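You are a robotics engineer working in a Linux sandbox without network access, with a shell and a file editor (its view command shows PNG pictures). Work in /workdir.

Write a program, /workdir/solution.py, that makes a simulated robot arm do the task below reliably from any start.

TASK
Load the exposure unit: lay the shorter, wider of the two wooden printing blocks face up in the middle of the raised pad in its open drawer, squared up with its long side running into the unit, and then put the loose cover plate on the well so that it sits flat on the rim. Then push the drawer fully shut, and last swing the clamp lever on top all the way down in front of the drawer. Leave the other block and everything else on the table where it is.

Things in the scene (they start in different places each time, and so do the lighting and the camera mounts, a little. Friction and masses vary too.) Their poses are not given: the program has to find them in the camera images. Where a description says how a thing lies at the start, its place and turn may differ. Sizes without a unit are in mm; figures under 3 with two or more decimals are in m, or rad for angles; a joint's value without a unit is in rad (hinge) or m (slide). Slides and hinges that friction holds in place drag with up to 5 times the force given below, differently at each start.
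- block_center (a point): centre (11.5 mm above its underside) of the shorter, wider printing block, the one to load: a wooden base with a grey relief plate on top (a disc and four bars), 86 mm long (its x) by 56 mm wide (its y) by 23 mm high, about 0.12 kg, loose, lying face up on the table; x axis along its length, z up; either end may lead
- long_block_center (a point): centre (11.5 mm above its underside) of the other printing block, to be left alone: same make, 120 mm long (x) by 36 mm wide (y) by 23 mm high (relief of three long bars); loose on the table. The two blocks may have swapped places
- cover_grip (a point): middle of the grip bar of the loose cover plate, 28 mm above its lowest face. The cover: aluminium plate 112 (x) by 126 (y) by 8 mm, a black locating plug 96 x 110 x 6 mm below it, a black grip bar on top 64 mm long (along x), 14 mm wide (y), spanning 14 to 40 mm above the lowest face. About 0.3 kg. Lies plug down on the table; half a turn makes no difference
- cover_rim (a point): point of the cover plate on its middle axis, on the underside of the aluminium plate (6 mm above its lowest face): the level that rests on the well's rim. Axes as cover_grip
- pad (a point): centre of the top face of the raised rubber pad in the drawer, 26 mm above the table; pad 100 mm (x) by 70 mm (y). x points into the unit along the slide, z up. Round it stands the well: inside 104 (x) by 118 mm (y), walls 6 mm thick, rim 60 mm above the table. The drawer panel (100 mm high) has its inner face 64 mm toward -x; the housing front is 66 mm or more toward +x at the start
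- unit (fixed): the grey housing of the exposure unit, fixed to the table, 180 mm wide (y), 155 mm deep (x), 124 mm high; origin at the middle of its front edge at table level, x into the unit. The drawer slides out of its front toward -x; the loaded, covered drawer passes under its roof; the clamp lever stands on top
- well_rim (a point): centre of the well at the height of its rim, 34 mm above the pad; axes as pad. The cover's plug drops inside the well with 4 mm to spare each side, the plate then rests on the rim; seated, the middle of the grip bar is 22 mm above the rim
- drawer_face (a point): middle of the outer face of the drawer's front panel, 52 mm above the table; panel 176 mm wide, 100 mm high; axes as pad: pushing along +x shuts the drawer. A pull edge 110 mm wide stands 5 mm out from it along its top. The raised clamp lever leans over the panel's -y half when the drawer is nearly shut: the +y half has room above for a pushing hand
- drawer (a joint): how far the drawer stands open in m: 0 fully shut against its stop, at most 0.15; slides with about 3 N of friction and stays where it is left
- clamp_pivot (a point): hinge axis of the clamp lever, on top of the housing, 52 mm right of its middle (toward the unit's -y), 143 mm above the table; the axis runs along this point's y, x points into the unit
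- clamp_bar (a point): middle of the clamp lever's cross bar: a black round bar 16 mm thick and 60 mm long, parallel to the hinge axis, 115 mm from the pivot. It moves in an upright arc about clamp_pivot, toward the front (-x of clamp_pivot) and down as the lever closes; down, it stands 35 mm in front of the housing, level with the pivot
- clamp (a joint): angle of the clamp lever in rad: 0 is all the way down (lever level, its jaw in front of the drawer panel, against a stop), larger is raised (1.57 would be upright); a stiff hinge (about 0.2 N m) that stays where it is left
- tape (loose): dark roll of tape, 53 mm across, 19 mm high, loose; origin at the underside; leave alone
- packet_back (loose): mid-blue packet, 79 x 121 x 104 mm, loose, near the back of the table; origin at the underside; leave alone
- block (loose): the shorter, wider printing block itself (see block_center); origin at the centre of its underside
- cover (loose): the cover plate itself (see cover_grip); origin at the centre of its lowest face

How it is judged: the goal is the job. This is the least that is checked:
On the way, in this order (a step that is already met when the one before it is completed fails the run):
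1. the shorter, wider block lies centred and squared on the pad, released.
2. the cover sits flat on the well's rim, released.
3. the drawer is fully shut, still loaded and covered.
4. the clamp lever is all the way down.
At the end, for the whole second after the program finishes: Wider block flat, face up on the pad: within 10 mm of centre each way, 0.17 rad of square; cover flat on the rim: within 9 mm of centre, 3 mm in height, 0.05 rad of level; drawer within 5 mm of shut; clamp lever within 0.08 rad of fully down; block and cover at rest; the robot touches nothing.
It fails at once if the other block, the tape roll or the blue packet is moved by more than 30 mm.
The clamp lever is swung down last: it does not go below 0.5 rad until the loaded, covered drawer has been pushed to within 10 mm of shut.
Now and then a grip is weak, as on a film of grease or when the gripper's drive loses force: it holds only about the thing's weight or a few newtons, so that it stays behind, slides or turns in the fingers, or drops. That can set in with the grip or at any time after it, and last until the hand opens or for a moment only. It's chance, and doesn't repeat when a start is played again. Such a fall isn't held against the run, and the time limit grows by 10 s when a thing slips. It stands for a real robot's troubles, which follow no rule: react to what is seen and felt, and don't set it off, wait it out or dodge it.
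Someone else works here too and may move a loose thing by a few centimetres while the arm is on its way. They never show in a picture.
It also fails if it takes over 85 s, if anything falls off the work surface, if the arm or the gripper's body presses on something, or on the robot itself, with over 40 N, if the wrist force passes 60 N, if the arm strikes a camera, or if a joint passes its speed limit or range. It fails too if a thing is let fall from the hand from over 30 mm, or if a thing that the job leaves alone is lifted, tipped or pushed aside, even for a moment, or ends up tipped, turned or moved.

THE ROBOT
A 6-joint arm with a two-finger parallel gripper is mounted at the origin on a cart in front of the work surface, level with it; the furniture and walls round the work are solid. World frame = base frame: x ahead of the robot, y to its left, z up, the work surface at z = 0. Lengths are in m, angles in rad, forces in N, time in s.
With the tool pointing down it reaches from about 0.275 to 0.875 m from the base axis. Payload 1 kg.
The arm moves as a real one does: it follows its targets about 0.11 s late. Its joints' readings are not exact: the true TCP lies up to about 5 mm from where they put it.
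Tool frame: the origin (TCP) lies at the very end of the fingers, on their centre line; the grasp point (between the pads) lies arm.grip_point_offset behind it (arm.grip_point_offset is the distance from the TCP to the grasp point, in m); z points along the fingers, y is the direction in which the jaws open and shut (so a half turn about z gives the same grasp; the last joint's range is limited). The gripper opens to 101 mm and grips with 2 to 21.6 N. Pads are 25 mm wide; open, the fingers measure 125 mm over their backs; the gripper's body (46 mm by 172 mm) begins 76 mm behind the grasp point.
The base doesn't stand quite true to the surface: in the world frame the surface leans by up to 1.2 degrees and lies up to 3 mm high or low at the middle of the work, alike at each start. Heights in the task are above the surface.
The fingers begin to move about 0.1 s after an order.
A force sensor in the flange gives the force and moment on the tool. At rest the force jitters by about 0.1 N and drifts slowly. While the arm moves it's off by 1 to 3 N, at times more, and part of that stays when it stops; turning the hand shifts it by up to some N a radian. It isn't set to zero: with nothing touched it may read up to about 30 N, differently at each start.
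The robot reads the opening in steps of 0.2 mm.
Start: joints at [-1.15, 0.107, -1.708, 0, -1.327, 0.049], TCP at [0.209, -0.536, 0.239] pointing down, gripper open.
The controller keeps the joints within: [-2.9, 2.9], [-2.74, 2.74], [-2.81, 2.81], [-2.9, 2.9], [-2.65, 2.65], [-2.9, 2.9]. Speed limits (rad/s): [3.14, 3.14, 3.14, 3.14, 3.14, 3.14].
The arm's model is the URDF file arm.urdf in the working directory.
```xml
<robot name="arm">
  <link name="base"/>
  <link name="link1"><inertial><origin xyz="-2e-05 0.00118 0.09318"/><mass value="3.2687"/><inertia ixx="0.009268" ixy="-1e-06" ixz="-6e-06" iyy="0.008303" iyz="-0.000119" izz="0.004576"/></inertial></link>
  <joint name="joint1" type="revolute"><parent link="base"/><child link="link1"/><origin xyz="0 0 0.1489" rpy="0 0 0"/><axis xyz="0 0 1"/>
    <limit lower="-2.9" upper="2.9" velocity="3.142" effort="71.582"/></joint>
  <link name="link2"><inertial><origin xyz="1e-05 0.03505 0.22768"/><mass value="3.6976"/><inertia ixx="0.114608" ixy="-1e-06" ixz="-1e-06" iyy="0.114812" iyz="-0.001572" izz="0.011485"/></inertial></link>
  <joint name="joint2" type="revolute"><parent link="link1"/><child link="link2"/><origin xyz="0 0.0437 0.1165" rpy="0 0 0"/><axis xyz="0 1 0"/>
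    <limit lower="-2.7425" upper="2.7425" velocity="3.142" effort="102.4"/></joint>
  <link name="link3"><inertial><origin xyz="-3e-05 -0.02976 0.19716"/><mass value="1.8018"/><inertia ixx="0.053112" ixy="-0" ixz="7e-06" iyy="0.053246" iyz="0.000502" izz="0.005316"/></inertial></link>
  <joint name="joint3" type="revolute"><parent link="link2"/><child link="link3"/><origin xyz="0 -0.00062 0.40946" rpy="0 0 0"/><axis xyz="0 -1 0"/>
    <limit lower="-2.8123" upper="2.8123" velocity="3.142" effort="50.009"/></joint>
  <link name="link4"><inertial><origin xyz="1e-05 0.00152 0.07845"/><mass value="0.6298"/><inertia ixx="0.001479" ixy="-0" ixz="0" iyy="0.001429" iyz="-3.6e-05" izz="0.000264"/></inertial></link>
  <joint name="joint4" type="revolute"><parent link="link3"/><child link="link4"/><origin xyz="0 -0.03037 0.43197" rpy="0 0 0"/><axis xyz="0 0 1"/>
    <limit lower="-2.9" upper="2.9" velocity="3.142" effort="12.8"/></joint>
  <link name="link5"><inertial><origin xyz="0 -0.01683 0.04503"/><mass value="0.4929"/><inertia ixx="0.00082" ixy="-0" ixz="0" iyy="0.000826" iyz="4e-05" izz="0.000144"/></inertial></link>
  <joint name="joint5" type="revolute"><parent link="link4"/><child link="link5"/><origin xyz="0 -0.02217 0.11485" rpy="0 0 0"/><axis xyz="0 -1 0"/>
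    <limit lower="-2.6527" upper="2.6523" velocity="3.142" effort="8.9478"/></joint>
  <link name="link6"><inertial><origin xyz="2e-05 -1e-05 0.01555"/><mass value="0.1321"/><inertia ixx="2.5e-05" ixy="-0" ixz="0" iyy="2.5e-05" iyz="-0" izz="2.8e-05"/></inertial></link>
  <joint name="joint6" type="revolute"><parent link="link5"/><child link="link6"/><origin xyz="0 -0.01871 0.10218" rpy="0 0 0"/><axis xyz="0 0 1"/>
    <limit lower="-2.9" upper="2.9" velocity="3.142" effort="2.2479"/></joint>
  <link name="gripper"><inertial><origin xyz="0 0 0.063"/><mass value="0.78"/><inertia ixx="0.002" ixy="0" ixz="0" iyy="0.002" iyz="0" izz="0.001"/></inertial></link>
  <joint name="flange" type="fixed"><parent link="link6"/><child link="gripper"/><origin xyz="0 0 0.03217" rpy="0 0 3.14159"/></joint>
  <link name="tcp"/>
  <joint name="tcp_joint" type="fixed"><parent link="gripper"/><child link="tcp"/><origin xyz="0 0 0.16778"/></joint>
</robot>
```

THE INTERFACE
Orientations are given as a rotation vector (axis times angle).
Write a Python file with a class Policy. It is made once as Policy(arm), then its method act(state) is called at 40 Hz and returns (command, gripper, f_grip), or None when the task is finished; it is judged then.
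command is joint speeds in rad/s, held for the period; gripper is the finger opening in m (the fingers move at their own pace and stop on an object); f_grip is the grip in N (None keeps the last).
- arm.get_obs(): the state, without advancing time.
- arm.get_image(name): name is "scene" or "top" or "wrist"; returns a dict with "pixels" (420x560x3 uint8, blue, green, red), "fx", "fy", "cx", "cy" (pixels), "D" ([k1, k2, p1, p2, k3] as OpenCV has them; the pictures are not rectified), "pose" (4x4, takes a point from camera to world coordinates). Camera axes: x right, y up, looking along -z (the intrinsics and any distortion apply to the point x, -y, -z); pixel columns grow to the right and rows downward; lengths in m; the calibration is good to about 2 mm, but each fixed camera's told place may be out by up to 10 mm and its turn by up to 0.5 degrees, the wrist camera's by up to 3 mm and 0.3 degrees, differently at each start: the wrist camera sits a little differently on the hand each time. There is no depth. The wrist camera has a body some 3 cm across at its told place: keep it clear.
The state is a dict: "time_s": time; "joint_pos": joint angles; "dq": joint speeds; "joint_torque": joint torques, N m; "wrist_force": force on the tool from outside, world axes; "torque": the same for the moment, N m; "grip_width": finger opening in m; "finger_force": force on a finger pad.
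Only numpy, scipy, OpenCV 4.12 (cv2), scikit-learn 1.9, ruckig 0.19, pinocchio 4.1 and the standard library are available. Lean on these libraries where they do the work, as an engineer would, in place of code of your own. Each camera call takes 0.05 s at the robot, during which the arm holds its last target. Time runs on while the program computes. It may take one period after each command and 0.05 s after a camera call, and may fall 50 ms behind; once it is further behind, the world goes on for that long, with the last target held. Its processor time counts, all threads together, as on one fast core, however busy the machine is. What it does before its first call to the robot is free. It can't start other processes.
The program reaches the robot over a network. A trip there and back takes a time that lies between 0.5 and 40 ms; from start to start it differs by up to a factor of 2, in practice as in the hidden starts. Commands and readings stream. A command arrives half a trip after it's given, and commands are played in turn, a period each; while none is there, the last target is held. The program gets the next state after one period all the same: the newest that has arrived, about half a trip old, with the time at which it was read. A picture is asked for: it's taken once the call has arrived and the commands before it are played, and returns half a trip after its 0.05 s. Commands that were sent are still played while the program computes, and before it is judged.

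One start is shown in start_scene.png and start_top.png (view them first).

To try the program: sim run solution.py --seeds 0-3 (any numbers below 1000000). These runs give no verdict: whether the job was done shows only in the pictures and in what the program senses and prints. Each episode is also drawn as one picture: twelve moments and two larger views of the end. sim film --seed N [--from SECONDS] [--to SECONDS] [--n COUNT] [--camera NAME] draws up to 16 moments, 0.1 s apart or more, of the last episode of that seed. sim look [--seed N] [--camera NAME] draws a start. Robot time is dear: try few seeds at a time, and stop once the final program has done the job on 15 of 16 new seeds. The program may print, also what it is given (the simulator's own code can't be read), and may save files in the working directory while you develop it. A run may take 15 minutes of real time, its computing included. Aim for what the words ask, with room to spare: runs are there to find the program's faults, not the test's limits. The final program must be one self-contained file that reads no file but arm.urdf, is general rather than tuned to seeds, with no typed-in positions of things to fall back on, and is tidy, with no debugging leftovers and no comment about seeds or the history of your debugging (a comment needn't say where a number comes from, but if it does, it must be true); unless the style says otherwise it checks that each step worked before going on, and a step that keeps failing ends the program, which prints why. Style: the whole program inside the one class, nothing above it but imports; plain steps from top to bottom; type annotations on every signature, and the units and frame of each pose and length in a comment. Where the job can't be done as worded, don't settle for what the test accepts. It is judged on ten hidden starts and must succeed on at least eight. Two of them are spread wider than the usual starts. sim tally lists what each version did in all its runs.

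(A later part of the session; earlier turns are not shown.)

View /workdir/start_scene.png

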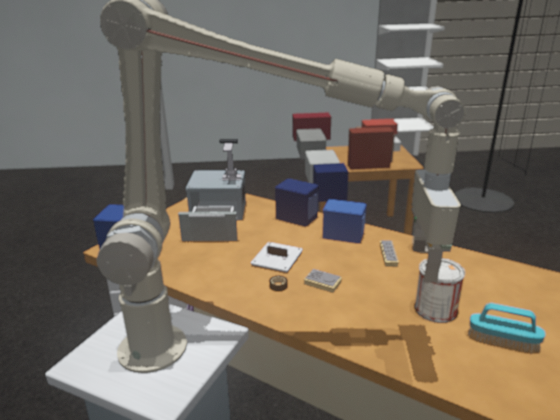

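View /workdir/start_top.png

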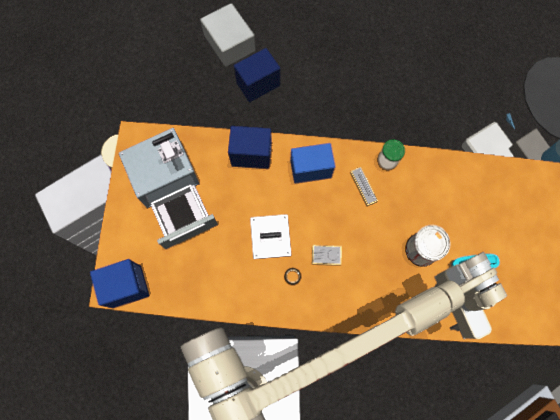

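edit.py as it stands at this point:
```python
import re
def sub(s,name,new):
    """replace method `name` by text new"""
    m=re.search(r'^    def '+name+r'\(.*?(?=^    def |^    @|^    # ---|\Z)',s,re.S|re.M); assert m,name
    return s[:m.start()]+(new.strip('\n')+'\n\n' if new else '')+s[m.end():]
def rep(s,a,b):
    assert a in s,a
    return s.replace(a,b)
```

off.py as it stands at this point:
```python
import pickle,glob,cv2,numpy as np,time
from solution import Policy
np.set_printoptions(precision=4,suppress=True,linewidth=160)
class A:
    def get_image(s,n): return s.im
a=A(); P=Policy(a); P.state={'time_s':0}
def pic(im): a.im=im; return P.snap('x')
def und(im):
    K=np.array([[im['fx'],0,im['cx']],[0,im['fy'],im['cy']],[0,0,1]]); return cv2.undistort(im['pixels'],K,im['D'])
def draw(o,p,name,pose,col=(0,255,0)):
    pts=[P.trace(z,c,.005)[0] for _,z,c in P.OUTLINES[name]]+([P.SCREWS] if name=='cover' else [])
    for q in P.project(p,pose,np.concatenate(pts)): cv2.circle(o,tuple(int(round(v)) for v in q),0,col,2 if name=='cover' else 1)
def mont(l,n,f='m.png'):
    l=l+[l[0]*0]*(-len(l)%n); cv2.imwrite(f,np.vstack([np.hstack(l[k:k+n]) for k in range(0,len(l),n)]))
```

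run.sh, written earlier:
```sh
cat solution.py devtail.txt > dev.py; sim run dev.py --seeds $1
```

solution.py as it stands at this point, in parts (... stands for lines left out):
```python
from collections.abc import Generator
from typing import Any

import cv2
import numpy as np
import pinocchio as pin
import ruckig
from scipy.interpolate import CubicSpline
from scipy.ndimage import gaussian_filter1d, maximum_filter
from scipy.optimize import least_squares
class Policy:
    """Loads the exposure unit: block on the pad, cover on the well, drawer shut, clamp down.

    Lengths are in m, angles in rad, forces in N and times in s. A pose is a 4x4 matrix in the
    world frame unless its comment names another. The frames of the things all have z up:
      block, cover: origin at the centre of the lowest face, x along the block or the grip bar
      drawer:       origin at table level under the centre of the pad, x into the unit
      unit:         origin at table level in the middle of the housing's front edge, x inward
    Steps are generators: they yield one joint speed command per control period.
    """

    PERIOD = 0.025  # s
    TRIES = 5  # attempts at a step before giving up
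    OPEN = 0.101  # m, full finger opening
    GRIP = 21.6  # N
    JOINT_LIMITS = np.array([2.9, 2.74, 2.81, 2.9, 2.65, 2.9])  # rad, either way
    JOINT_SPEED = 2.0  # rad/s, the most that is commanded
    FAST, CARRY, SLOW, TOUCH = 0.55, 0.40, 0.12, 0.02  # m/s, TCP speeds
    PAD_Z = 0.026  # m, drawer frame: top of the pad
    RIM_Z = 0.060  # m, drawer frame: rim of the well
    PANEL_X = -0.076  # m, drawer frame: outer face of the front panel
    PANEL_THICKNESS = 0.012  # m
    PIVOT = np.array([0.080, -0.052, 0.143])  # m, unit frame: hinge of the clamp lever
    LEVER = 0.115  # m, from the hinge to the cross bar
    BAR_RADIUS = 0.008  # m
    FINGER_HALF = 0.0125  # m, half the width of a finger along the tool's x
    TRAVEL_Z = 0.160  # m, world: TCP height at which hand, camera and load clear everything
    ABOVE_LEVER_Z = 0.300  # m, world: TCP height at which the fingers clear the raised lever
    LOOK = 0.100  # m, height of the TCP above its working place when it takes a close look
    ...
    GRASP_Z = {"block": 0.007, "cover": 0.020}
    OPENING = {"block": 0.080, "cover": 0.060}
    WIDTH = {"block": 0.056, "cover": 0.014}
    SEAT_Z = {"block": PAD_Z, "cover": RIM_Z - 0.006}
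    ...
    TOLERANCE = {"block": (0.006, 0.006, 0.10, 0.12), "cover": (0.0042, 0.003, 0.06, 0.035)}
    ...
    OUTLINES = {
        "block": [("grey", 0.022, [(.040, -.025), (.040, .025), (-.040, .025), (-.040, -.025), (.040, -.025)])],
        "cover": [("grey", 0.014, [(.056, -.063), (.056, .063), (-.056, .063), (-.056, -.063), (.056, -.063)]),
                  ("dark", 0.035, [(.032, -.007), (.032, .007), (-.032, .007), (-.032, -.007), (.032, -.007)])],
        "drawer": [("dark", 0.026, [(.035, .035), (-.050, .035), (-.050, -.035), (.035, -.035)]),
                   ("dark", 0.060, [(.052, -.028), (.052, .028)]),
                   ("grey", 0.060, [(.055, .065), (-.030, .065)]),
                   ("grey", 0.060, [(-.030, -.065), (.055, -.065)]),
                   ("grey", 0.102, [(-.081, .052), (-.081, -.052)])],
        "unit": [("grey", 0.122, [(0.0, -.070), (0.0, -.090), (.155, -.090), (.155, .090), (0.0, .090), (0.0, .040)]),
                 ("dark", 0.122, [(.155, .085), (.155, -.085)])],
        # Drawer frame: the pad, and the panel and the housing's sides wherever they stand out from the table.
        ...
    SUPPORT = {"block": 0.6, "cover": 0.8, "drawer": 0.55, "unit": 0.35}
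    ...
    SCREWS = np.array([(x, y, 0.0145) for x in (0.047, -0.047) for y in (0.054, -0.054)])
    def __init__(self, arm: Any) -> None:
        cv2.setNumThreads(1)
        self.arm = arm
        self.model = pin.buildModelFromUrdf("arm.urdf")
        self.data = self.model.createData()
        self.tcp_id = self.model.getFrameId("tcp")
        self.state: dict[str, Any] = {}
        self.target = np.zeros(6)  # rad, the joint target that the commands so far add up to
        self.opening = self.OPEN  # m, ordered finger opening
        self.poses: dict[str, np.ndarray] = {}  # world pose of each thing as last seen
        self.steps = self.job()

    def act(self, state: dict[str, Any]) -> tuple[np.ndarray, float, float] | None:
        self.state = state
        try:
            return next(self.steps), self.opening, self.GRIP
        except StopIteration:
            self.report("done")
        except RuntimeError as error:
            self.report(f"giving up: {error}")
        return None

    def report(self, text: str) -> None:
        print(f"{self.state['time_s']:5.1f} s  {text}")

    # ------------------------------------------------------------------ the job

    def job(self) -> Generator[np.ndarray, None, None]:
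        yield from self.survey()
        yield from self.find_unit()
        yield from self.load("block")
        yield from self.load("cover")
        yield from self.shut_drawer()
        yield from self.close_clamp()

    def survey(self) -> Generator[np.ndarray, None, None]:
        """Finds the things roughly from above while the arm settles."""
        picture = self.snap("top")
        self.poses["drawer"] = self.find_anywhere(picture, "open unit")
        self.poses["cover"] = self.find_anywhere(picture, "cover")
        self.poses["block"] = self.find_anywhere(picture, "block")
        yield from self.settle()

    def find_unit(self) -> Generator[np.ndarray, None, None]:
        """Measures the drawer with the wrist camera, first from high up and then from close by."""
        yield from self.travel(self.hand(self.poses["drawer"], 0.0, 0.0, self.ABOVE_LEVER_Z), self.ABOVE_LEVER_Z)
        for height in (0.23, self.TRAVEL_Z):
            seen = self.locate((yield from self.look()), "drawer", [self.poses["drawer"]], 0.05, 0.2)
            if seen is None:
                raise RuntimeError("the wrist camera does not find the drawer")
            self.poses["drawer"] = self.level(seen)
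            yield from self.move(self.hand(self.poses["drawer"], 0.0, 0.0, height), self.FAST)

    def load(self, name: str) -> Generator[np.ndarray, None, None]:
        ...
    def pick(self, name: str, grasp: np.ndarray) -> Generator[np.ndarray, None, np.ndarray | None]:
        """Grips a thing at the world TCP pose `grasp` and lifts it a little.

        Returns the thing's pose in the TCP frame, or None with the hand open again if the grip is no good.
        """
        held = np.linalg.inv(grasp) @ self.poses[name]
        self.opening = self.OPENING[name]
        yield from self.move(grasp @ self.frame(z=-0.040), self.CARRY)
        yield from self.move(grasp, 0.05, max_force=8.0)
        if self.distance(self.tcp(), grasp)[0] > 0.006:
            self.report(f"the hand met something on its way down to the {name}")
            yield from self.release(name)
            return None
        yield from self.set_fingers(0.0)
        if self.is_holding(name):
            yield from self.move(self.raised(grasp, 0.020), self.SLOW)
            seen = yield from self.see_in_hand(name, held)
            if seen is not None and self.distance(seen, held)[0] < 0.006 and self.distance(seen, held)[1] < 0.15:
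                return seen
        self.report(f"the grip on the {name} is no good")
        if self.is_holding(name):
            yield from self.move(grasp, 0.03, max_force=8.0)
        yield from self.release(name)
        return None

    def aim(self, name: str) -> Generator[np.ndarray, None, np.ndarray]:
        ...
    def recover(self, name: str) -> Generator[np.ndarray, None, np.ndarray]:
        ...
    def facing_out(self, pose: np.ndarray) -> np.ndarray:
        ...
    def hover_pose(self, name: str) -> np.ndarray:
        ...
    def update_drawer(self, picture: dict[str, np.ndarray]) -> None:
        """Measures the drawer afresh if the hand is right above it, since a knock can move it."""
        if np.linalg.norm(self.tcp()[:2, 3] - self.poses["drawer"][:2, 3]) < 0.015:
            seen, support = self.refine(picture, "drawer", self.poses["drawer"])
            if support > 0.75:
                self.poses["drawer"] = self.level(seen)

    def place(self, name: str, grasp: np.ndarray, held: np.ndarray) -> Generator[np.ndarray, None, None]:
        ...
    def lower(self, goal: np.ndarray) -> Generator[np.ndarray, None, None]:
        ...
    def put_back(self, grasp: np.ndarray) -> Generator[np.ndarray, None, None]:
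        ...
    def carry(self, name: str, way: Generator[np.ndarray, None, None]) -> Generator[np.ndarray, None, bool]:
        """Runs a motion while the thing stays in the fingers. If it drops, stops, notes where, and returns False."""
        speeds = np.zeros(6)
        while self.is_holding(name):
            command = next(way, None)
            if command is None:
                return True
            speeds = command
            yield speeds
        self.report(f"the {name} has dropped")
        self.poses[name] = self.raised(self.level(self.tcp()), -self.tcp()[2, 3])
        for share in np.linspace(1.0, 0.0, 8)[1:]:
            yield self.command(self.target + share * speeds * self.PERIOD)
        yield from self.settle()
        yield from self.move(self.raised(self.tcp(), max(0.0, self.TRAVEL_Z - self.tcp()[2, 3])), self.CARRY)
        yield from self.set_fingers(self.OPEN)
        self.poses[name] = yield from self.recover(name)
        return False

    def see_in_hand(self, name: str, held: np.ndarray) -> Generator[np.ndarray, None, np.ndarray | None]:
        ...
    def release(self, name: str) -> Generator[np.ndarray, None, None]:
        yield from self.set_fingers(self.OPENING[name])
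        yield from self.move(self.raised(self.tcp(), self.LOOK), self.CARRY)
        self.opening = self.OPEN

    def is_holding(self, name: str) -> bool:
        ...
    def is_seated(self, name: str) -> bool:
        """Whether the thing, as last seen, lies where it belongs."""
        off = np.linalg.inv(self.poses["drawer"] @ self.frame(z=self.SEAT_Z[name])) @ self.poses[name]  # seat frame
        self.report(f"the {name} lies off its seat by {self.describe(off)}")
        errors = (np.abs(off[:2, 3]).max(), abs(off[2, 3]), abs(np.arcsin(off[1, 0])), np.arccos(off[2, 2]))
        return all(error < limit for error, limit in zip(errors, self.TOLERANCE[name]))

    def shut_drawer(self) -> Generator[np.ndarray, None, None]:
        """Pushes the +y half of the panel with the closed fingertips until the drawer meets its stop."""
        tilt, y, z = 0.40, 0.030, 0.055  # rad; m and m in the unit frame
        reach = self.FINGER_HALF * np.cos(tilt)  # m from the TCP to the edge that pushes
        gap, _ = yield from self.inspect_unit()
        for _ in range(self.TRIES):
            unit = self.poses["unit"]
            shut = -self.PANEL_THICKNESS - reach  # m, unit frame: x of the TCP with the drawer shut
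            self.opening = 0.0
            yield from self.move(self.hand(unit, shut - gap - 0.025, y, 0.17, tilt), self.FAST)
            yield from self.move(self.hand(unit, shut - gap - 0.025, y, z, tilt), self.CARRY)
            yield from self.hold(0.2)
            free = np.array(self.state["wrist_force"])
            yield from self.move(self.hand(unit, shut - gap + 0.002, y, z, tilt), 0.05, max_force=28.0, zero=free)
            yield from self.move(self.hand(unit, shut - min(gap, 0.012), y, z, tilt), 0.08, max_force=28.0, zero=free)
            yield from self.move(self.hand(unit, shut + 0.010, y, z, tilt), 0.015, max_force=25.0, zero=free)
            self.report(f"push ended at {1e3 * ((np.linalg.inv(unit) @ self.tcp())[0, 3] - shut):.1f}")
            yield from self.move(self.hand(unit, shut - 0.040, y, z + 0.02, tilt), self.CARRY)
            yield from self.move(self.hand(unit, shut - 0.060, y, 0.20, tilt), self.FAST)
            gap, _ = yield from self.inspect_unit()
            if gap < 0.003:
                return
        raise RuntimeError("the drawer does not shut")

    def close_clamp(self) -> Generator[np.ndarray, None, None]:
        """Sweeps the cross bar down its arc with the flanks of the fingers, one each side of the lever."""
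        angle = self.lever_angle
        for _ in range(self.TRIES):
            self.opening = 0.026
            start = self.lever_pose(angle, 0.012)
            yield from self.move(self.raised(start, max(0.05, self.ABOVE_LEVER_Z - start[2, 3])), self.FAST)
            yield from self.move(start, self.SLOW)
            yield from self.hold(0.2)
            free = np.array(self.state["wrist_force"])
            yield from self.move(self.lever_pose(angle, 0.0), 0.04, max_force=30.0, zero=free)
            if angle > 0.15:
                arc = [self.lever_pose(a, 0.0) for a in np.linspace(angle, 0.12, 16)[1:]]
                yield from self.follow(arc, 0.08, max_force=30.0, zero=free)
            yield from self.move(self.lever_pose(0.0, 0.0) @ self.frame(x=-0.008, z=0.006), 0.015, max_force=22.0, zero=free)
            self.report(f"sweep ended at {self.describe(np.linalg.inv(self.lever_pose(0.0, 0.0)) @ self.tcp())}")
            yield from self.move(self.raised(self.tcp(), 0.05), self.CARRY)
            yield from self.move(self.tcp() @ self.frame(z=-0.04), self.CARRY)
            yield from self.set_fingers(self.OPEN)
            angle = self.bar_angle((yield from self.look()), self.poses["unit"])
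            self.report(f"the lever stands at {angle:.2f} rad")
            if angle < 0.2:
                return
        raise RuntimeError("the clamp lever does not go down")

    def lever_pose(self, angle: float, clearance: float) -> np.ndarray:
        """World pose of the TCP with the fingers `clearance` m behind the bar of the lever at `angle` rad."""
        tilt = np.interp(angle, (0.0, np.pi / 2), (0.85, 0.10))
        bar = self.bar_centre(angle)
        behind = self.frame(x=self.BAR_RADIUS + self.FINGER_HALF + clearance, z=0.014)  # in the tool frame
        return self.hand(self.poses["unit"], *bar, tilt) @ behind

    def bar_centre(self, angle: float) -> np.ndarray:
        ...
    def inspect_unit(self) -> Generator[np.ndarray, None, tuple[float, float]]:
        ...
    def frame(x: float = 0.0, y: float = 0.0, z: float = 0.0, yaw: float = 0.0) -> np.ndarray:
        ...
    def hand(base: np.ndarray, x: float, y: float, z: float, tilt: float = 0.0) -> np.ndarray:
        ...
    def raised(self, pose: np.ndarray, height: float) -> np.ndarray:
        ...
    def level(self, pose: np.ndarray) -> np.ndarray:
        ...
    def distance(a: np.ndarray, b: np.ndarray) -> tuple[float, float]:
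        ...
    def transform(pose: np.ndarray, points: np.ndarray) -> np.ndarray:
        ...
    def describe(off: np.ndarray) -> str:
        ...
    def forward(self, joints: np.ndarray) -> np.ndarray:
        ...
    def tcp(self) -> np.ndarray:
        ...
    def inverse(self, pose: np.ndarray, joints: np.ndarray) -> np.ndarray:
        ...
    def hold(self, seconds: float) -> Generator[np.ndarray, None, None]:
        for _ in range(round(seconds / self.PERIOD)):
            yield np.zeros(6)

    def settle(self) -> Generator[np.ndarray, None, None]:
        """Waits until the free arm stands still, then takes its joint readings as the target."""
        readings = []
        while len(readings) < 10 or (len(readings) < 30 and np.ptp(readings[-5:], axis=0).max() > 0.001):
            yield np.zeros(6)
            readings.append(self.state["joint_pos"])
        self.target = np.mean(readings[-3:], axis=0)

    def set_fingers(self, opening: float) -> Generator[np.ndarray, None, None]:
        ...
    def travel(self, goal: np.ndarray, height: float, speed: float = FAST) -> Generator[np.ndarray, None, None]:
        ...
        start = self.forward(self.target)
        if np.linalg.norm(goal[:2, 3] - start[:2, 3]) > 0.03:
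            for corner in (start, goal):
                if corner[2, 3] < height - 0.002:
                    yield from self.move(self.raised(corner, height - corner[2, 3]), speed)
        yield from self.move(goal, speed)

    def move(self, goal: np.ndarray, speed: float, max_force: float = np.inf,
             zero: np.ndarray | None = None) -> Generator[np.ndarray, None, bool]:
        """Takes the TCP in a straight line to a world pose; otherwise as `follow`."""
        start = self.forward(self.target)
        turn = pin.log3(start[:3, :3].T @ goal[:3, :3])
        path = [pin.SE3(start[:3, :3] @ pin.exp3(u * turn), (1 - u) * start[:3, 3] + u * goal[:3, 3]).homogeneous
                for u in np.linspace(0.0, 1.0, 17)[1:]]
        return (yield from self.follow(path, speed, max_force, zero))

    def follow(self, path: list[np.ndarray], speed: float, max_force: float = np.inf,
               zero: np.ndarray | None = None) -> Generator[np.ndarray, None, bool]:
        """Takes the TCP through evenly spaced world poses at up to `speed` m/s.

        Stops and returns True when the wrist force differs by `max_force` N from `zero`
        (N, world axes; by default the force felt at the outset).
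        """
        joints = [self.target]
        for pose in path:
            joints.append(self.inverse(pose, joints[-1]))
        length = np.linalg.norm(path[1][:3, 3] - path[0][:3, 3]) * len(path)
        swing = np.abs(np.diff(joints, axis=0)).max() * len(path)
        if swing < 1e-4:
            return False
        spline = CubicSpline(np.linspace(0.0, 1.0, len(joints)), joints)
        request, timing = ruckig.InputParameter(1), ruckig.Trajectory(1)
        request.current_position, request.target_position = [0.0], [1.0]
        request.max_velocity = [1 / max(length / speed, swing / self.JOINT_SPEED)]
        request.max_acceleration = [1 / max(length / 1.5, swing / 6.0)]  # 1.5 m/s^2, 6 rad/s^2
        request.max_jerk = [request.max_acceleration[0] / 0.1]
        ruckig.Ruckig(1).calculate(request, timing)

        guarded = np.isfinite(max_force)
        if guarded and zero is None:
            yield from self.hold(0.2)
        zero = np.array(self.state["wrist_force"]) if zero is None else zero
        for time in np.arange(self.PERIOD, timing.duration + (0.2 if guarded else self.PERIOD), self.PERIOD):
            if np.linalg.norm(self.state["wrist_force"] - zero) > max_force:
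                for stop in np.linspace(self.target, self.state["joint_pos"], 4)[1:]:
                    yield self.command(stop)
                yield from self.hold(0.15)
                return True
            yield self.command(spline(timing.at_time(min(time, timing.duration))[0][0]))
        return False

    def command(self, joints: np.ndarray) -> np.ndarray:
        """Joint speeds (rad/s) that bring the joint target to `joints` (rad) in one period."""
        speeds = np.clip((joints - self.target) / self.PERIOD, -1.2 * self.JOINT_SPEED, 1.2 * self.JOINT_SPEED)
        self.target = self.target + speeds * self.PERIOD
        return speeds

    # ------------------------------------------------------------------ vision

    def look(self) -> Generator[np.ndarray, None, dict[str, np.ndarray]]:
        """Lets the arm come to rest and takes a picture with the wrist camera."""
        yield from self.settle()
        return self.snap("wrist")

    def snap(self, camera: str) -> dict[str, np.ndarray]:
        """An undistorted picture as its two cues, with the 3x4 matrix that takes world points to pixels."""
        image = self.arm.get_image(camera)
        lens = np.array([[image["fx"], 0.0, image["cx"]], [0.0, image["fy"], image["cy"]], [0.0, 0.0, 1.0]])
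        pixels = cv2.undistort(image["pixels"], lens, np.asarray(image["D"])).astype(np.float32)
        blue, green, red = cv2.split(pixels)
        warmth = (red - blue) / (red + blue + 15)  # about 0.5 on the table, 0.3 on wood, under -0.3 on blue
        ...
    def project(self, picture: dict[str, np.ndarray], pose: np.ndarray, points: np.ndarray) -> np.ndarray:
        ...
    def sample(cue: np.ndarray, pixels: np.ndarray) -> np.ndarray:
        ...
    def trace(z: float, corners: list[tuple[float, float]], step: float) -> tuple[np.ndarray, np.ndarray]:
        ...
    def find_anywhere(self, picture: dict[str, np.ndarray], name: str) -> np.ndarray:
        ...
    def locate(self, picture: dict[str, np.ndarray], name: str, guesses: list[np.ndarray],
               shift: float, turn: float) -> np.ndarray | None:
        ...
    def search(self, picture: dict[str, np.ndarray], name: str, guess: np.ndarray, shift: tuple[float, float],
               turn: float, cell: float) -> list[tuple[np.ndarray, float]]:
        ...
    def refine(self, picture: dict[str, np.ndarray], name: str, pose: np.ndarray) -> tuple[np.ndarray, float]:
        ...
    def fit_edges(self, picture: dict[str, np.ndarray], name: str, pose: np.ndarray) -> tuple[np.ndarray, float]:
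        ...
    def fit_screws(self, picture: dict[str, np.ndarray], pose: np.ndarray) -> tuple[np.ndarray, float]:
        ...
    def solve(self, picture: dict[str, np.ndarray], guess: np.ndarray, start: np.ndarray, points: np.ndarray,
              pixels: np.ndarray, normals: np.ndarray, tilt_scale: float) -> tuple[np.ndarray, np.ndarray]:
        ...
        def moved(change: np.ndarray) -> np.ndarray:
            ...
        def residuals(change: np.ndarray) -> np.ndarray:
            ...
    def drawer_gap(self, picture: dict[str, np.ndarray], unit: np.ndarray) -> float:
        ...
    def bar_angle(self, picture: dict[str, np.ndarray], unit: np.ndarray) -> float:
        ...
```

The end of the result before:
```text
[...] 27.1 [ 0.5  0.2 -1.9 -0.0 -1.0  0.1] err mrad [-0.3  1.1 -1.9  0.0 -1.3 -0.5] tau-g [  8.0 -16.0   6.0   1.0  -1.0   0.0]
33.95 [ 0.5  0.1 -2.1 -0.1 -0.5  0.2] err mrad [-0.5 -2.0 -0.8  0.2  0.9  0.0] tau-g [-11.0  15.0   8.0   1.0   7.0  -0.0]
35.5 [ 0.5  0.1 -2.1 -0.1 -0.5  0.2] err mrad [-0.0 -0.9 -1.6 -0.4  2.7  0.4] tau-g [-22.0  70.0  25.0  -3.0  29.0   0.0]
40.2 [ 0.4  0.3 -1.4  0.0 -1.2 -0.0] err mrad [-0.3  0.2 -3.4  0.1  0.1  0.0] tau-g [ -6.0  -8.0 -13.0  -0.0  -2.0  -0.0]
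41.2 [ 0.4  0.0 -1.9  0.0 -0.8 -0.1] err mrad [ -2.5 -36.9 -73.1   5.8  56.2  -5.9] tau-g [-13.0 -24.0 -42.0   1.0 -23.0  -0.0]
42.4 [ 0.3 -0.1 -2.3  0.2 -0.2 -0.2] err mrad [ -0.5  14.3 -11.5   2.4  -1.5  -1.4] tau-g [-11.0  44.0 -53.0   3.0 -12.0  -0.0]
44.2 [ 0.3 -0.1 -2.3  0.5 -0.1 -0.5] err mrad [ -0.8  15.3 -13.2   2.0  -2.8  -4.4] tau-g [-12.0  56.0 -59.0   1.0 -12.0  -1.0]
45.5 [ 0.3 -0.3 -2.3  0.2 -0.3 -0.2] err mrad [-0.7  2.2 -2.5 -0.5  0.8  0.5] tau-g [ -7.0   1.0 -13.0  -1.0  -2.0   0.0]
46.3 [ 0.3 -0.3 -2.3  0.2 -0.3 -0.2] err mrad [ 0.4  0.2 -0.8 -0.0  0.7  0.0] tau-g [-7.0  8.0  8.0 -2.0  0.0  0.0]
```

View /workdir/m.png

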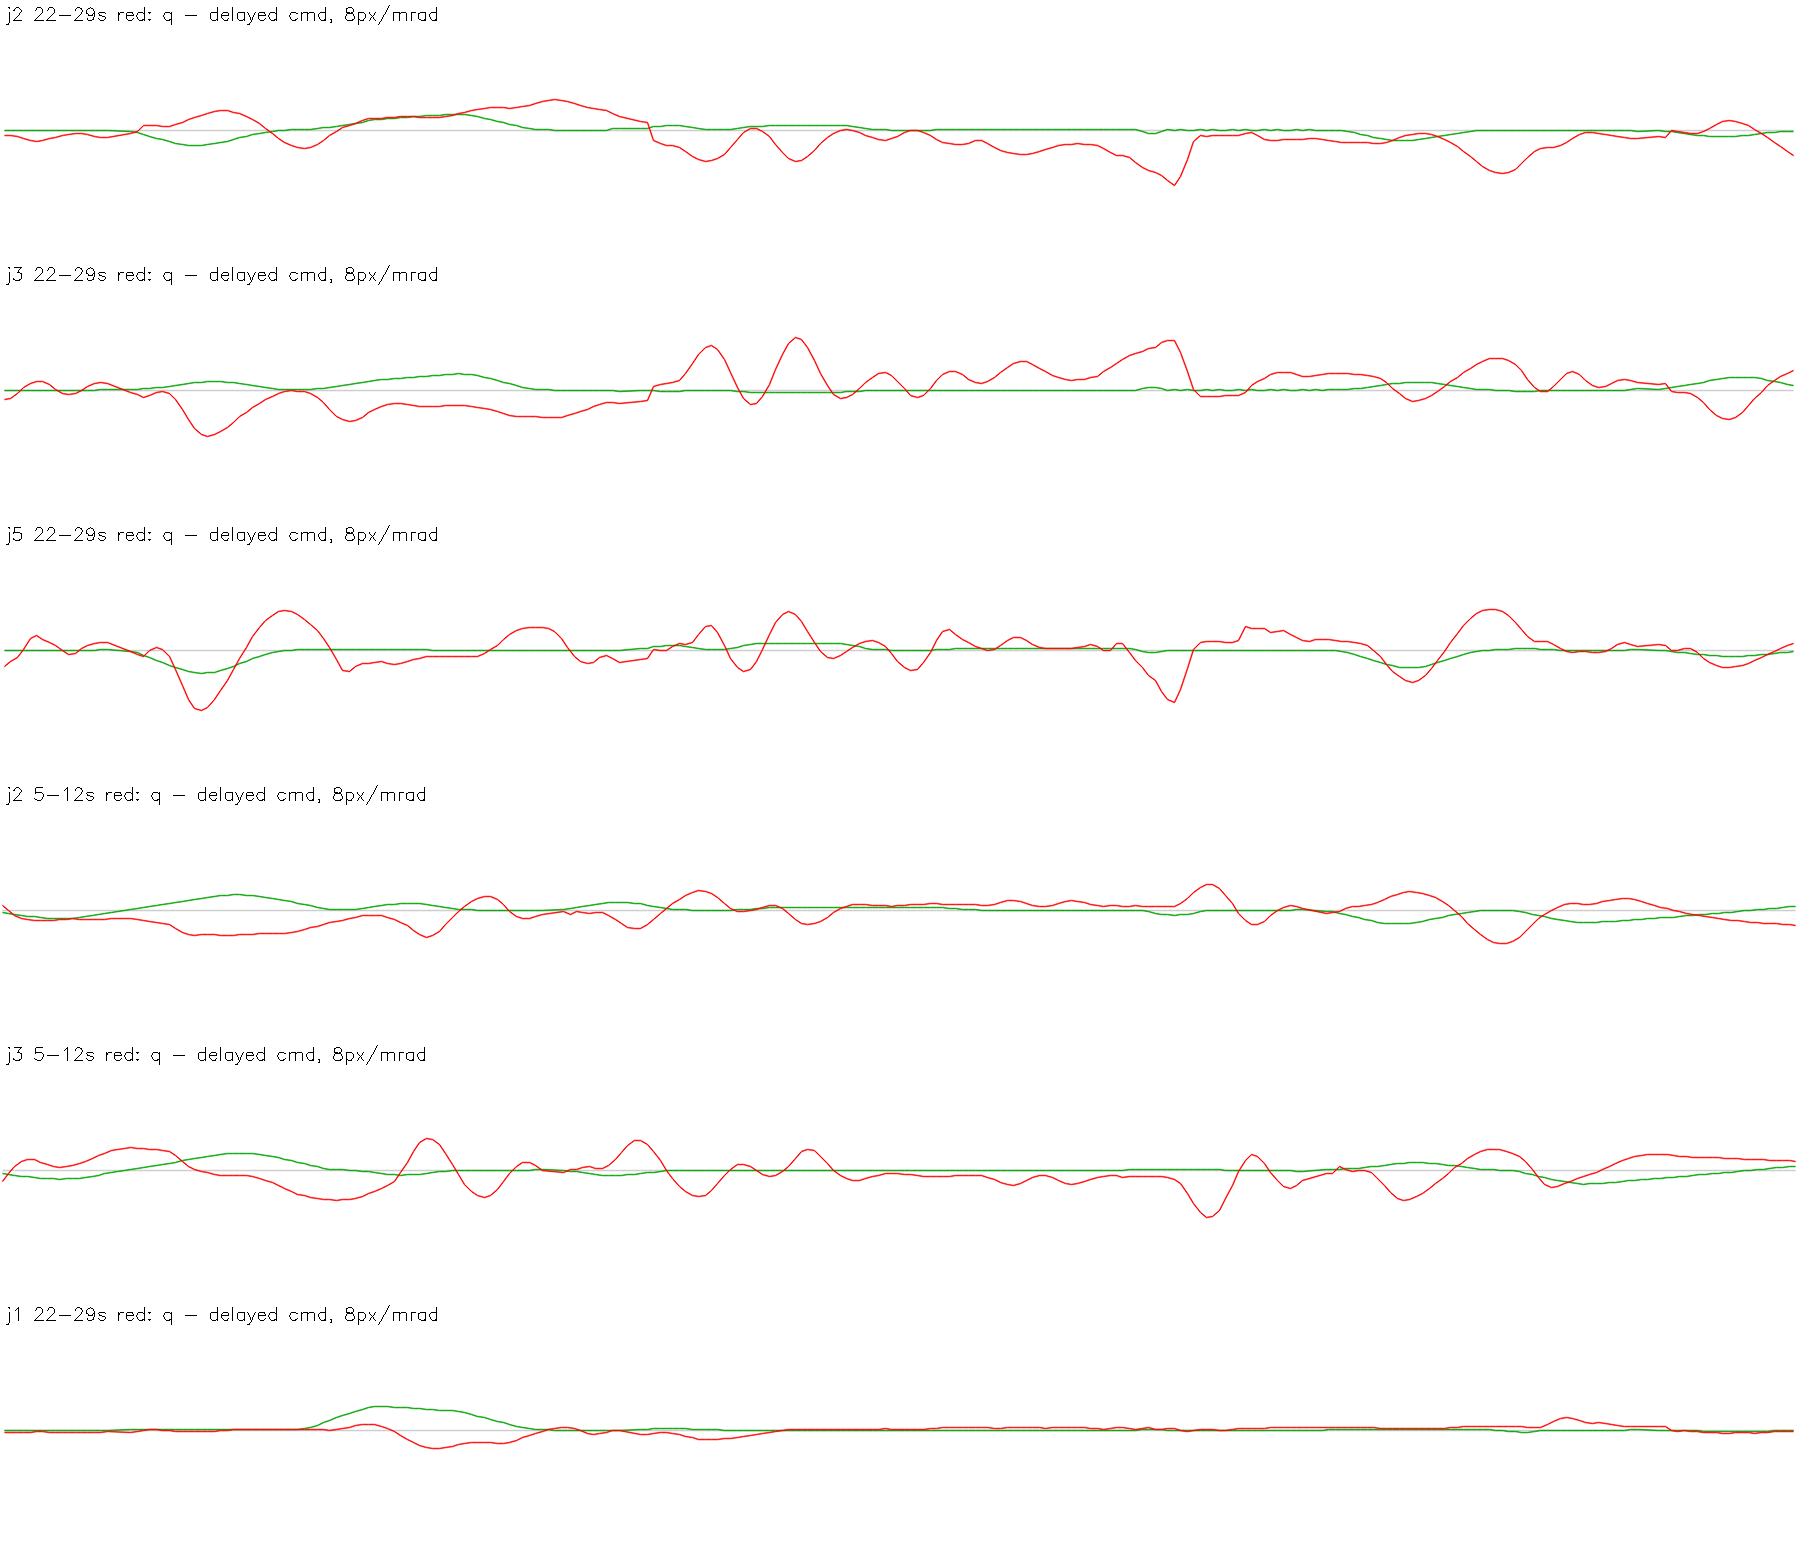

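```bash
cd /workdir; python - <<'E'
from edit import *
s=open('solution.py').read()
s=rep(s,'from collections.abc import Generator\n','from collections import deque\nfrom collections.abc import Generator\n')
s=s.replace('Generator[np.ndarray, None, ','Generator[None, None, ').replace('yield np.zeros(6)','yield')
s=rep(s,'Steps are generators: they yield one joint speed command per control period.','Steps are generators: they set the joint target and the finger opening and yield once a period.')
s=rep(s,'''        self.target = np.zeros(6)  # rad, the joint target that the commands so far add up to
''','''        self.target = np.zeros(6)  # rad, where the steps want the joints
        self.recent: deque[np.ndarray] = deque(maxlen=13)  # rad, the targets over one swing of the arm's ringing
        self.smoothed: deque[np.ndarray] = deque(maxlen=6)  # rad, their running means over the arm's lag
        self.trim = np.zeros(6)  # rad, added to the target to cancel the give of the joints
        self.sent = np.zeros(6)  # rad, what the commands so far add up to
''')
s=rep(s,'''        try:
            return next(self.steps), self.opening, self.GRIP
''','''        try:
            next(self.steps)
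            return self.servo(), self.opening, self.GRIP
''')
s=rep(s,'''        """Finds the things roughly from above while the arm settles."""
''','''        """Finds the things roughly from above."""
        self.stop()
        self.sent = self.target
''')
s=rep(s,'''"block")
        yield from self.settle()
''','''"block")
        yield
''')
s=sub(s,'settle','''
    def settle(self) -> Generator[None, None, None]:
        """Waits until the arm has caught up with its target and stands still."""
        readings = []
        while len(readings) < 18 or (len(readings) < 36 and np.ptp(readings[-4:], axis=0).max() > 0.001):
            yield
            readings.append(self.state["joint_pos"])
''')
s=sub(s,'command','''
    def stop(self) -> None:
        """Drops the rest of a motion: the joints are to stay where they are."""
        self.target = np.array(self.state["joint_pos"])
        self.recent.extend([self.target] * self.recent.maxlen)
        self.smoothed.extend([self.target] * self.smoothed.maxlen)

    def servo(self) -> np.ndarray:
        """Joint speeds (rad/s) for this period: the target is smoothed, and errors are integrated away at low speed."""
        self.recent.append(self.target)
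        error = self.smoothed[0] - self.state["joint_pos"]
        self.smoothed.append(np.mean(self.recent, axis=0))
        speed = np.abs(self.smoothed[1] - self.smoothed[0]).max() / self.PERIOD
        gain = 3.0 / (1 + (speed / 0.5) ** 4)  # 1/s
        self.trim = np.clip(self.trim + gain * error * self.PERIOD, -0.06, 0.06)
        limit = 1.2 * self.JOINT_SPEED
        speeds = np.clip((self.smoothed[-1] + self.trim - self.sent) / self.PERIOD, -limit, limit)
        self.sent = self.sent + speeds * self.PERIOD
        return speeds
''')
a=s.index('    def move(self'); b=s.index('    def stop(self')
s=s[:a]+'''    def move(self, goal: np.ndarray, speed: float, max_force: float = np.inf,
             free: np.ndarray | None = None) -> Generator[None, None, bool]:
        """Takes the TCP in a straight line to a world pose; otherwise as `follow`."""
        start = self.forward(self.target)
        turn = pin.log3(start[:3, :3].T @ goal[:3, :3])
        path = [pin.SE3(start[:3, :3] @ pin.exp3(u * turn), (1 - u) * start[:3, 3] + u * goal[:3, 3]).homogeneous
                for u in np.linspace(0.0, 1.0, 17)[1:]]
        return (yield from self.follow(path, speed, max_force, free))

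    def follow(self, path: list[np.ndarray], speed: float, max_force: float = np.inf,
               free: np.ndarray | None = None) -> Generator[None, None, bool]:
        """Takes the TCP through evenly spaced world poses at up to `speed` m/s.

        Stops, eases off and returns True when `max_force` N acts against the motion. `free` is the wrist's reading
        with nothing touched (N, world axes); if a guarded motion is not given it, it pauses to take it.
        """
        guarded = np.isfinite(max_force)
        if guarded and free is None:
            free = yield from self.tare()
        joints = [self.target]
        for pose in path:
            joints.append(self.inverse(pose, joints[-1]))
        steps = np.diff([self.forward(self.target)[:3, 3], *(pose[:3, 3] for pose in path)], axis=0)
        length = np.linalg.norm(steps, axis=1).max() * len(path)
        swing = np.abs(np.diff(joints, axis=0)).max() * len(path)
        if swing < 1e-4:
            return False
        spline = CubicSpline(np.linspace(0.0, 1.0, len(joints)), joints)
        request, timing = ruckig.InputParameter(1), ruckig.Trajectory(1)
        request.current_position, request.target_position = [0.0], [1.0]
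        request.max_velocity = [1 / max(length / speed, swing / self.JOINT_SPEED)]
        request.max_acceleration = [1 / max(length / 2.0, swing / 8.0)]  # 2 m/s^2, 8 rad/s^2
        request.max_jerk = [request.max_acceleration[0] / self.PERIOD]
        ruckig.Ruckig(1).calculate(request, timing)

        trim = self.trim
        for time in np.arange(self.PERIOD, timing.duration + (0.45 if guarded else self.PERIOD), self.PERIOD):
            progress = timing.at_time(min(time, timing.duration))[0][0]
            if guarded:
                force, step = self.state["wrist_force"] - free, steps[min(int(progress * len(steps)), len(steps) - 1)]
                if -force @ step > max_force * np.linalg.norm(step) or np.linalg.norm(force) > max_force + 12.0:
                    self.stop()
                    self.trim = trim
                    yield from self.hold(0.2)
                    self.stop()
                    return True
            self.target = spline(progress)
            yield
        return False

    def tare(self) -> Generator[None, None, np.ndarray]:
        """Lets the arm slow down in free air and returns the wrist's reading (N, world axes)."""
        readings = []
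        for _ in range(18):
            yield
            readings.append(self.state["wrist_force"])
        return np.mean(readings[-8:], axis=0)

'''+s[b:]
s=sub(s,'carry','''
    def carry(self, name: str, way: Generator[None, None, None]) -> Generator[None, None, bool]:
        """Runs a motion while the thing stays in the fingers. If it drops, stops, finds it again and returns False."""
        for _ in way:
            if not self.is_holding(name):
                break
            yield
        else:
            return True
        self.report(f"the {name} has dropped")
        self.poses[name] = self.raised(self.level(self.tcp()), -self.tcp()[2, 3])
        yield from self.move(self.raised(self.forward(self.target), 0.020), self.CARRY)
        self.poses[name] = yield from self.recover(name)
        return False
''')
s=sub(s,'recover','''
    def recover(self, name: str) -> Generator[None, None, np.ndarray]:
        """Searches widely from higher up for a thing that is not where it was. Returns its world pose."""
        self.report(f"searching for the {name}")
        here = self.forward(self.target)
        yield from self.move(self.raised(here, 0.24 - here[2, 3]), self.FAST)
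        yield from self.set_fingers(self.OPEN)
        guesses = [self.frame(*self.poses[name][:2, 3], z) for z in (0.0, 0.025, 0.055)]
        seen = self.locate((yield from self.look()), name, guesses, 0.20, np.pi / 2)
        if seen is None:
            raise RuntimeError(f"the {name} is lost from view or no longer lies face up")
        return seen
''')
s=sub(s,'lower','''
    def lower(self, goal: np.ndarray) -> Generator[None, None, None]:
        """Lowers the load straight down to about the world TCP pose `goal`, until it is felt to touch."""
        free = np.array(self.state["wrist_force"])
        yield from self.move(self.raised(goal, 0.065), self.CARRY)
        yield from self.move(self.raised(goal, 0.016), self.SLOW)
        yield from self.move(self.raised(goal, -0.006), self.TOUCH, max_force=6.0, free=free)
        self.report(f"set down at {self.describe(np.linalg.inv(goal) @ self.tcp())}")
''')
s=rep(s,'''        self.opening = self.OPENING[name]
        yield from self.move(grasp @ self.frame(z=-0.040), self.CARRY)
        yield from self.move(grasp, 0.05, max_force=8.0)
''','''        free = np.array(self.state["wrist_force"])
        self.opening = self.OPENING[name]
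        yield from self.move(grasp @ self.frame(z=-0.040), 0.2)
        yield from self.move(grasp, 0.05, max_force=8.0, free=free)
''')
s=rep(s,'yield from self.move(grasp, 0.03, max_force=8.0)','yield from self.move(grasp, 0.03, max_force=8.0, free=free)')
s=rep(s,'self.raised(self.tcp(), self.LOOK), self.CARRY)','self.raised(self.forward(self.target), self.LOOK), self.CARRY)')
s=sub(s,'level','''
    def level(self, pose: np.ndarray, height: float = 0.0) -> np.ndarray:
        """The world pose without its tilt, righted about the point `height` m up its z axis."""
        x, y, z = self.transform(pose, np.array([0.0, 0.0, height]))
        return self.frame(x, y, z - height, np.arctan2(pose[1, 0], pose[0, 0]))
''')
s=s.replace('self.poses["drawer"] = self.level(seen)','self.poses["drawer"] = self.level(seen, self.RIM_Z)').replace('0.0145)','0.0155)')
s=sub(s,'shut_drawer','''
    def shut_drawer(self) -> Generator[None, None, None]:
        """Pushes the +y half of the panel with the closed fingertips until the drawer meets its stop."""
        tilt, y, z = 0.40, 0.030, 0.055  # rad; m and m in the unit frame
        shut = -self.PANEL_THICKNESS - self.FINGER_HALF * np.cos(tilt)  # m, unit frame: x of the TCP at the stop
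        unit = self.poses["unit"]
        gap = self.drawer_gap((yield from self.look()), unit)
        for _ in range(self.TRIES):
            self.opening = 0.0
            yield from self.move(self.hand(unit, shut - gap - 0.020, y, 0.17, tilt), self.FAST)
            yield from self.move(self.hand(unit, shut - gap - 0.020, y, z, tilt), self.CARRY)
            free = yield from self.tare()
            if not (yield from self.move(self.hand(unit, shut - 0.008, y, z, tilt), 0.07, 24.0, free)):
                yield from self.move(self.hand(unit, shut + 0.015, y, z, tilt), 0.02, 22.0, free)
            self.report(f"push ended at {1e3 * ((np.linalg.inv(unit) @ self.tcp())[0, 3] - shut):.1f}")
            yield from self.move(self.forward(self.target) @ self.frame(z=-0.12), self.CARRY)
            gap = self.drawer_gap((yield from self.look_at_unit(unit)), unit)
            self.report(f"the drawer stands {1e3 * gap:.1f} mm open")
            if gap < 0.004:
                return
        raise RuntimeError("the drawer does not shut")
''')
s=sub(s,'close_clamp','''
    def close_clamp(self) -> Generator[None, None, None]:
        """Sweeps the cross bar down its arc with the flanks of the fingers, one each side of the lever."""
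        unit = self.poses["unit"]
        angle = self.bar_angle((yield from self.look()), unit)
        for _ in range(self.TRIES):
            self.opening = 0.028
            start = self.lever_pose(angle, 0.010)
            yield from self.move(self.raised(start, 0.055), self.FAST)
            yield from self.move(start, self.SLOW)
            free = yield from self.tare()
            arc = [self.lever_pose(a, np.interp(angle - a, (0.0, 0.1), (0.010, 0.0))) for a in np.linspace(angle, 0.0, 21)[1:]]
            stopped = yield from self.follow(arc, 0.06, 26.0, free)
            if not stopped:
                stopped = yield from self.move(unit @ self.frame(-0.008, 0.0, -0.025) @ np.linalg.inv(unit) @ arc[-1], 0.025, 22.0, free)
            self.report(f"sweep ended at {self.describe(np.linalg.inv(arc[-1]) @ self.tcp())} {stopped}")
            yield from self.move(self.forward(self.target) @ self.frame(x=0.020), self.CARRY)
            yield from self.move(self.forward(self.target) @ self.frame(x=0.010, z=-0.070), self.CARRY)
            yield from self.set_fingers(self.OPEN)
            angle = self.bar_angle((yield from self.look()), unit)
            self.report(f"the lever stands at {angle:.3f} rad")
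            if stopped and angle < 0.12:
                return
        raise RuntimeError("the clamp lever does not go down")
''')
s=rep(s,'(0.85, 0.10))','(0.68, 0.15))')
s=sub(s,'inspect_unit','''
    def find_housing(self) -> Generator[None, None, None]:
        """Measures the housing from above, behind the open drawer."""
        guess = self.poses["drawer"] @ self.frame(x=0.078)
        seen = self.locate((yield from self.look_at_unit(guess)), "unit", [guess], 0.03, 0.0)
        if seen is None:
            raise RuntimeError("the wrist camera does not find the housing")
        self.report(f"unit {self.describe(np.linalg.inv(guess) @ seen)}")
        self.poses["unit"] = self.level(seen, 0.122)

    def look_at_unit(self, unit: np.ndarray) -> Generator[None, None, dict[str, np.ndarray]]:
        """Takes a picture from above the front of a unit at the given world pose."""
        self.opening = self.OPEN
        yield from self.move(self.hand(unit, -0.030, -0.010, self.ABOVE_LEVER_Z, 0.22), self.FAST)
        return (yield from self.look())
''')
s=rep(s,'        yield from self.shut_drawer()','        yield from self.find_housing()\n        yield from self.shut_drawer()').replace('find_unit','find_drawer')
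open('solution.py','w').write(s)
E
cat > reach.py <<'E'
from off import *
import itertools
q0=np.array([.4,.05,-1.8,0,-1.25,0])
for x,y,yaw in itertools.product((.42,.5,.62),(.05,.27),(.25,.8)):
    P.poses['unit']=U=P.frame(x,y,0,yaw)@P.frame(.076); o=[]
    for T in (P.hand(U,-.19,.03,.055,.4),P.lever_pose(0,0),P.lever_pose(0,0)@P.frame(.03,0,-.07),P.lever_pose(1.6,.01),P.hand(U,-.03,-.01,.3,.22)):
        q=q0; A=P.forward(q); import pinocchio as pin
        try:
            for u in np.linspace(0,1,20): q=P.inverse(pin.SE3.Interpolate(pin.SE3(A),pin.SE3(T),u).homogeneous,q)
            o.append(np.round(q[1:5],2))
        except RuntimeError: o.append(None)
    print(x,y,yaw,*o)
E
python reach.py; sh run.sh 0-1
```

```text
0.42 0.05 0.25 None [-0.43 -2.46  0.38 -0.47] [-0.6  -2.43  0.28 -0.68] [ 0.1  -1.7   0.02 -1.19] [-0.35 -2.02  0.02 -1.25]
0.42 0.05 0.8 [-0.55 -2.63  0.45 -0.92] [-0.22 -2.29  0.79 -0.81] [-0.36 -2.25  0.7  -0.97] [ 0.1  -1.7   0.08 -1.22] [-0.32 -1.99  0.14 -1.3 ]
0.42 0.27 0.25 [-0.35 -2.57 -0.44 -0.67] [-0.26 -2.41 -0.59 -0.4 ] [-0.43 -2.38 -0.43 -0.6 ] [ 0.23 -1.56 -0.03 -1.21] [-0.16 -1.87 -0.08 -1.22]
0.42 0.27 0.8 [-0.5  -2.62  0.14 -0.63] [-0.16 -2.25  0.54 -0.46] [-0.32 -2.24  0.42 -0.62] [ 0.29 -1.48  0.03 -1.22] [-0.15 -1.85  0.05 -1.22]
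0.5 0.05 0.25 [-0.5  -2.63  0.04 -0.61] [-0.18 -2.27  0.42 -0.42] [-0.34 -2.26  0.32 -0.59] [ 0.3  -1.47  0.02 -1.22] [-0.14 -1.85  0.03 -1.22]
0.5 0.05 0.8 [-0.27 -2.44  0.48 -0.81] [-0.01 -2.1   0.8  -0.78] [-0.14 -2.07  0.71 -0.91] [ 0.28 -1.49  0.09 -1.25] [-0.12 -1.82  0.15 -1.27]
0.5 0.27 0.25 [-0.18 -2.44 -0.39 -0.57] [-0.06 -2.24 -0.49 -0.34] [-0.22 -2.21 -0.35 -0.51] [ 0.41 -1.33 -0.03 -1.25] [ 0.01 -1.71 -0.07 -1.21]
0.5 0.27 0.8 [-0.24 -2.44  0.24 -0.58] [ 0.03 -2.07  0.61 -0.49] [-0.11 -2.06  0.5  -0.63] [ 0.46 -1.26  0.04 -1.27] [ 0.03 -1.69  0.06 -1.22]
0.62 0.05 0.25 [-0.1  -2.33  0.1  -0.51] [ 0.12 -1.98  0.42 -0.41] [-0.02 -1.98  0.33 -0.54] [ 0.6  -1.07  0.03 -1.32] [ 0.15 -1.55  0.03 -1.22]
0.62 0.05 0.8 [ 0.05 -2.16  0.48 -0.76] [ 0.26 -1.8   0.77 -0.78] [ 0.15 -1.78  0.7  -0.89] [ 0.58 -1.09  0.09 -1.34] [ 0.18 -1.52  0.15 -1.28]
0.62 0.27 0.25 [ 0.07 -2.19 -0.28 -0.52] [ 0.2  -1.95 -0.29 -0.34] [ 0.06 -1.94 -0.22 -0.47] [ 0.72 -0.9  -0.02 -1.37] [ 0.28 -1.42 -0.04 -1.23]
0.62 0.27 0.8 [ 0.06 -2.16  0.32 -0.58] [ 0.29 -1.77  0.63 -0.56] [ 0.17 -1.77  0.54 -0.67] [ 0.77 -0.82  0.05 -1.41] [ 0.29 -1.39  0.08 -1.26]
seed 0: ran (48.63 s, 0.33 s of it while the program computed)
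  peaks (forces smoothed over 0.04 s; joint_speed as a share of its limit): {'wrist_N': 33.07, 'joint_speed': 0.47}
  printed:
    id 2222709
      6.7 s  the block lies off its seat by [-210.  -495.1  -30.3] mm, [ 0.024  0.013 -1.887] rad
      9.7 s  block in hand [ 0.3 -0.8  0.2] mm, [ 0.007 -0.004  0.003] rad
     12.5 s  block in hand [ 0.  -0.  -0.2] mm, [-0.002 -0.006 -0.001] rad
     14.8 s  set down at [-1.1  0.1  0.9] mm, [-0.    -0.003  0.   ] rad
     16.4 s  the block lies off its seat by [-2.4 -0.4 -1.9] mm, [-0.001 -0.008  0.   ] rad
     18.3 s  the cover lies off its seat by [-155.4 -193.   -55.6] mm, [-0.    -0.008 -0.033] rad
     21.4 s  cover in hand [ 1.1 -1.2 -0.3] mm, [ 0.012 -0.004  0.003] rad
     23.4 s  cover in hand [-0.1  0.2 -0. ] mm, [-0.005 -0.002 -0.   ] rad
     25.6 s  set down at [ 2.4 -0.3 -0.7] mm, [0.001 0.006 0.001] rad
     27.3 s  the cover lies off its seat by [1.6 0.2 0.5] mm, [-0.002 -0.01   0.   ] rad
     28.4 s  unit [-1.1  1.2 -0.1] mm, [ 0.007 -0.002 -0.002] rad
     34.7 s  push ended at 1.7
     36.5 s  the drawer stands 2.0 mm open
     45.5 s  sweep ended at [ 2.1 -0.5  5.1] mm, [-0.001  0.029 -0.003] rad True
     47.3 s  the lever stands at 0.025 rad
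     47.3 s  done
seed 1: stopped at 85.00 s: out of time (85.0 s, 0.37 s of it while the program computed)
  peaks (forces smoothed over 0.04 s; joint_speed as a share of its limit): {'wrist_N': 31.44, 'joint_speed': 0.59}
  printed:
    id 2222713
      7.4 s  the block lies off its seat by [-392.1 -270.8  -33.7] mm, [ 0.001  0.008 -0.194] rad
     10.4 s  block in hand [0.9 1.9 1.3] mm, [ 0.002 -0.001  0.004] rad
     12.9 s  block in hand [-0.1  0.2 -0.1] mm, [ 0.003  0.    -0.   ] rad
     15.4 s  set down at [ 0.3 -0.3  0.9] mm, [-0. -0.  0.] rad
     16.9 s  the block lies off its seat by [-1.3 -0.2 -2.3] mm, [-0.001  0.001 -0.001] rad
     19.9 s  the cover lies off its seat by [-259.4 -190.7  -57.1] mm, [-0.014  0.002  0.84 ] rad
     23.1 s  cover in hand [0.8 2.1 0.4] mm, [ 0.012 -0.01   0.004] rad
     25.4 s  cover in hand [0.3 0.  0.5] mm, [-0.003 -0.002 -0.   ] rad
     27.6 s  set down at [ 1.7  0.6 -1.6] mm, [-0.002  0.004 -0.001] rad
     29.1 s  the cover lies off its seat by [ 1.  -0.9  1.4] mm, [-0.006 -0.009 -0.001] rad
     30.4 s  unit [-20.1   1.1  14.5] mm, [0.046 0.118 0.023] rad
     36.3 s  push ended at -1.0
     38.2 s  the drawer stands 3.5 mm open
     46.6 s  sweep ended at [-5.9  0.1  8. ] mm, [-0.003  0.02  -0.   ] rad True
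     48.4 s  the lever stands at 1.285 rad
     56.8 s  sweep ended at [-5.7  0.2  8.5] mm, [-0.003  0.022  0.001] rad True
     58.6 s  the lever stands at 1.285 rad
     67.0 s  sweep ended at [-5.7  0.2  8.4] mm, [-0.003  0.022  0.001] rad True
     68.8 s  the lever stands at 1.285 rad
     77.2 s  sweep ended at [-5.7  0.1  8.4] mm, [-0.003  0.022  0.001] rad True
     79.0 s  the lever stands at 1.285 rad
seed 0 drawn, picture: /workdir/pics/film_7_0.png
seed 1 drawn, picture: /workdir/pics/film_7_1.png
2 run
```

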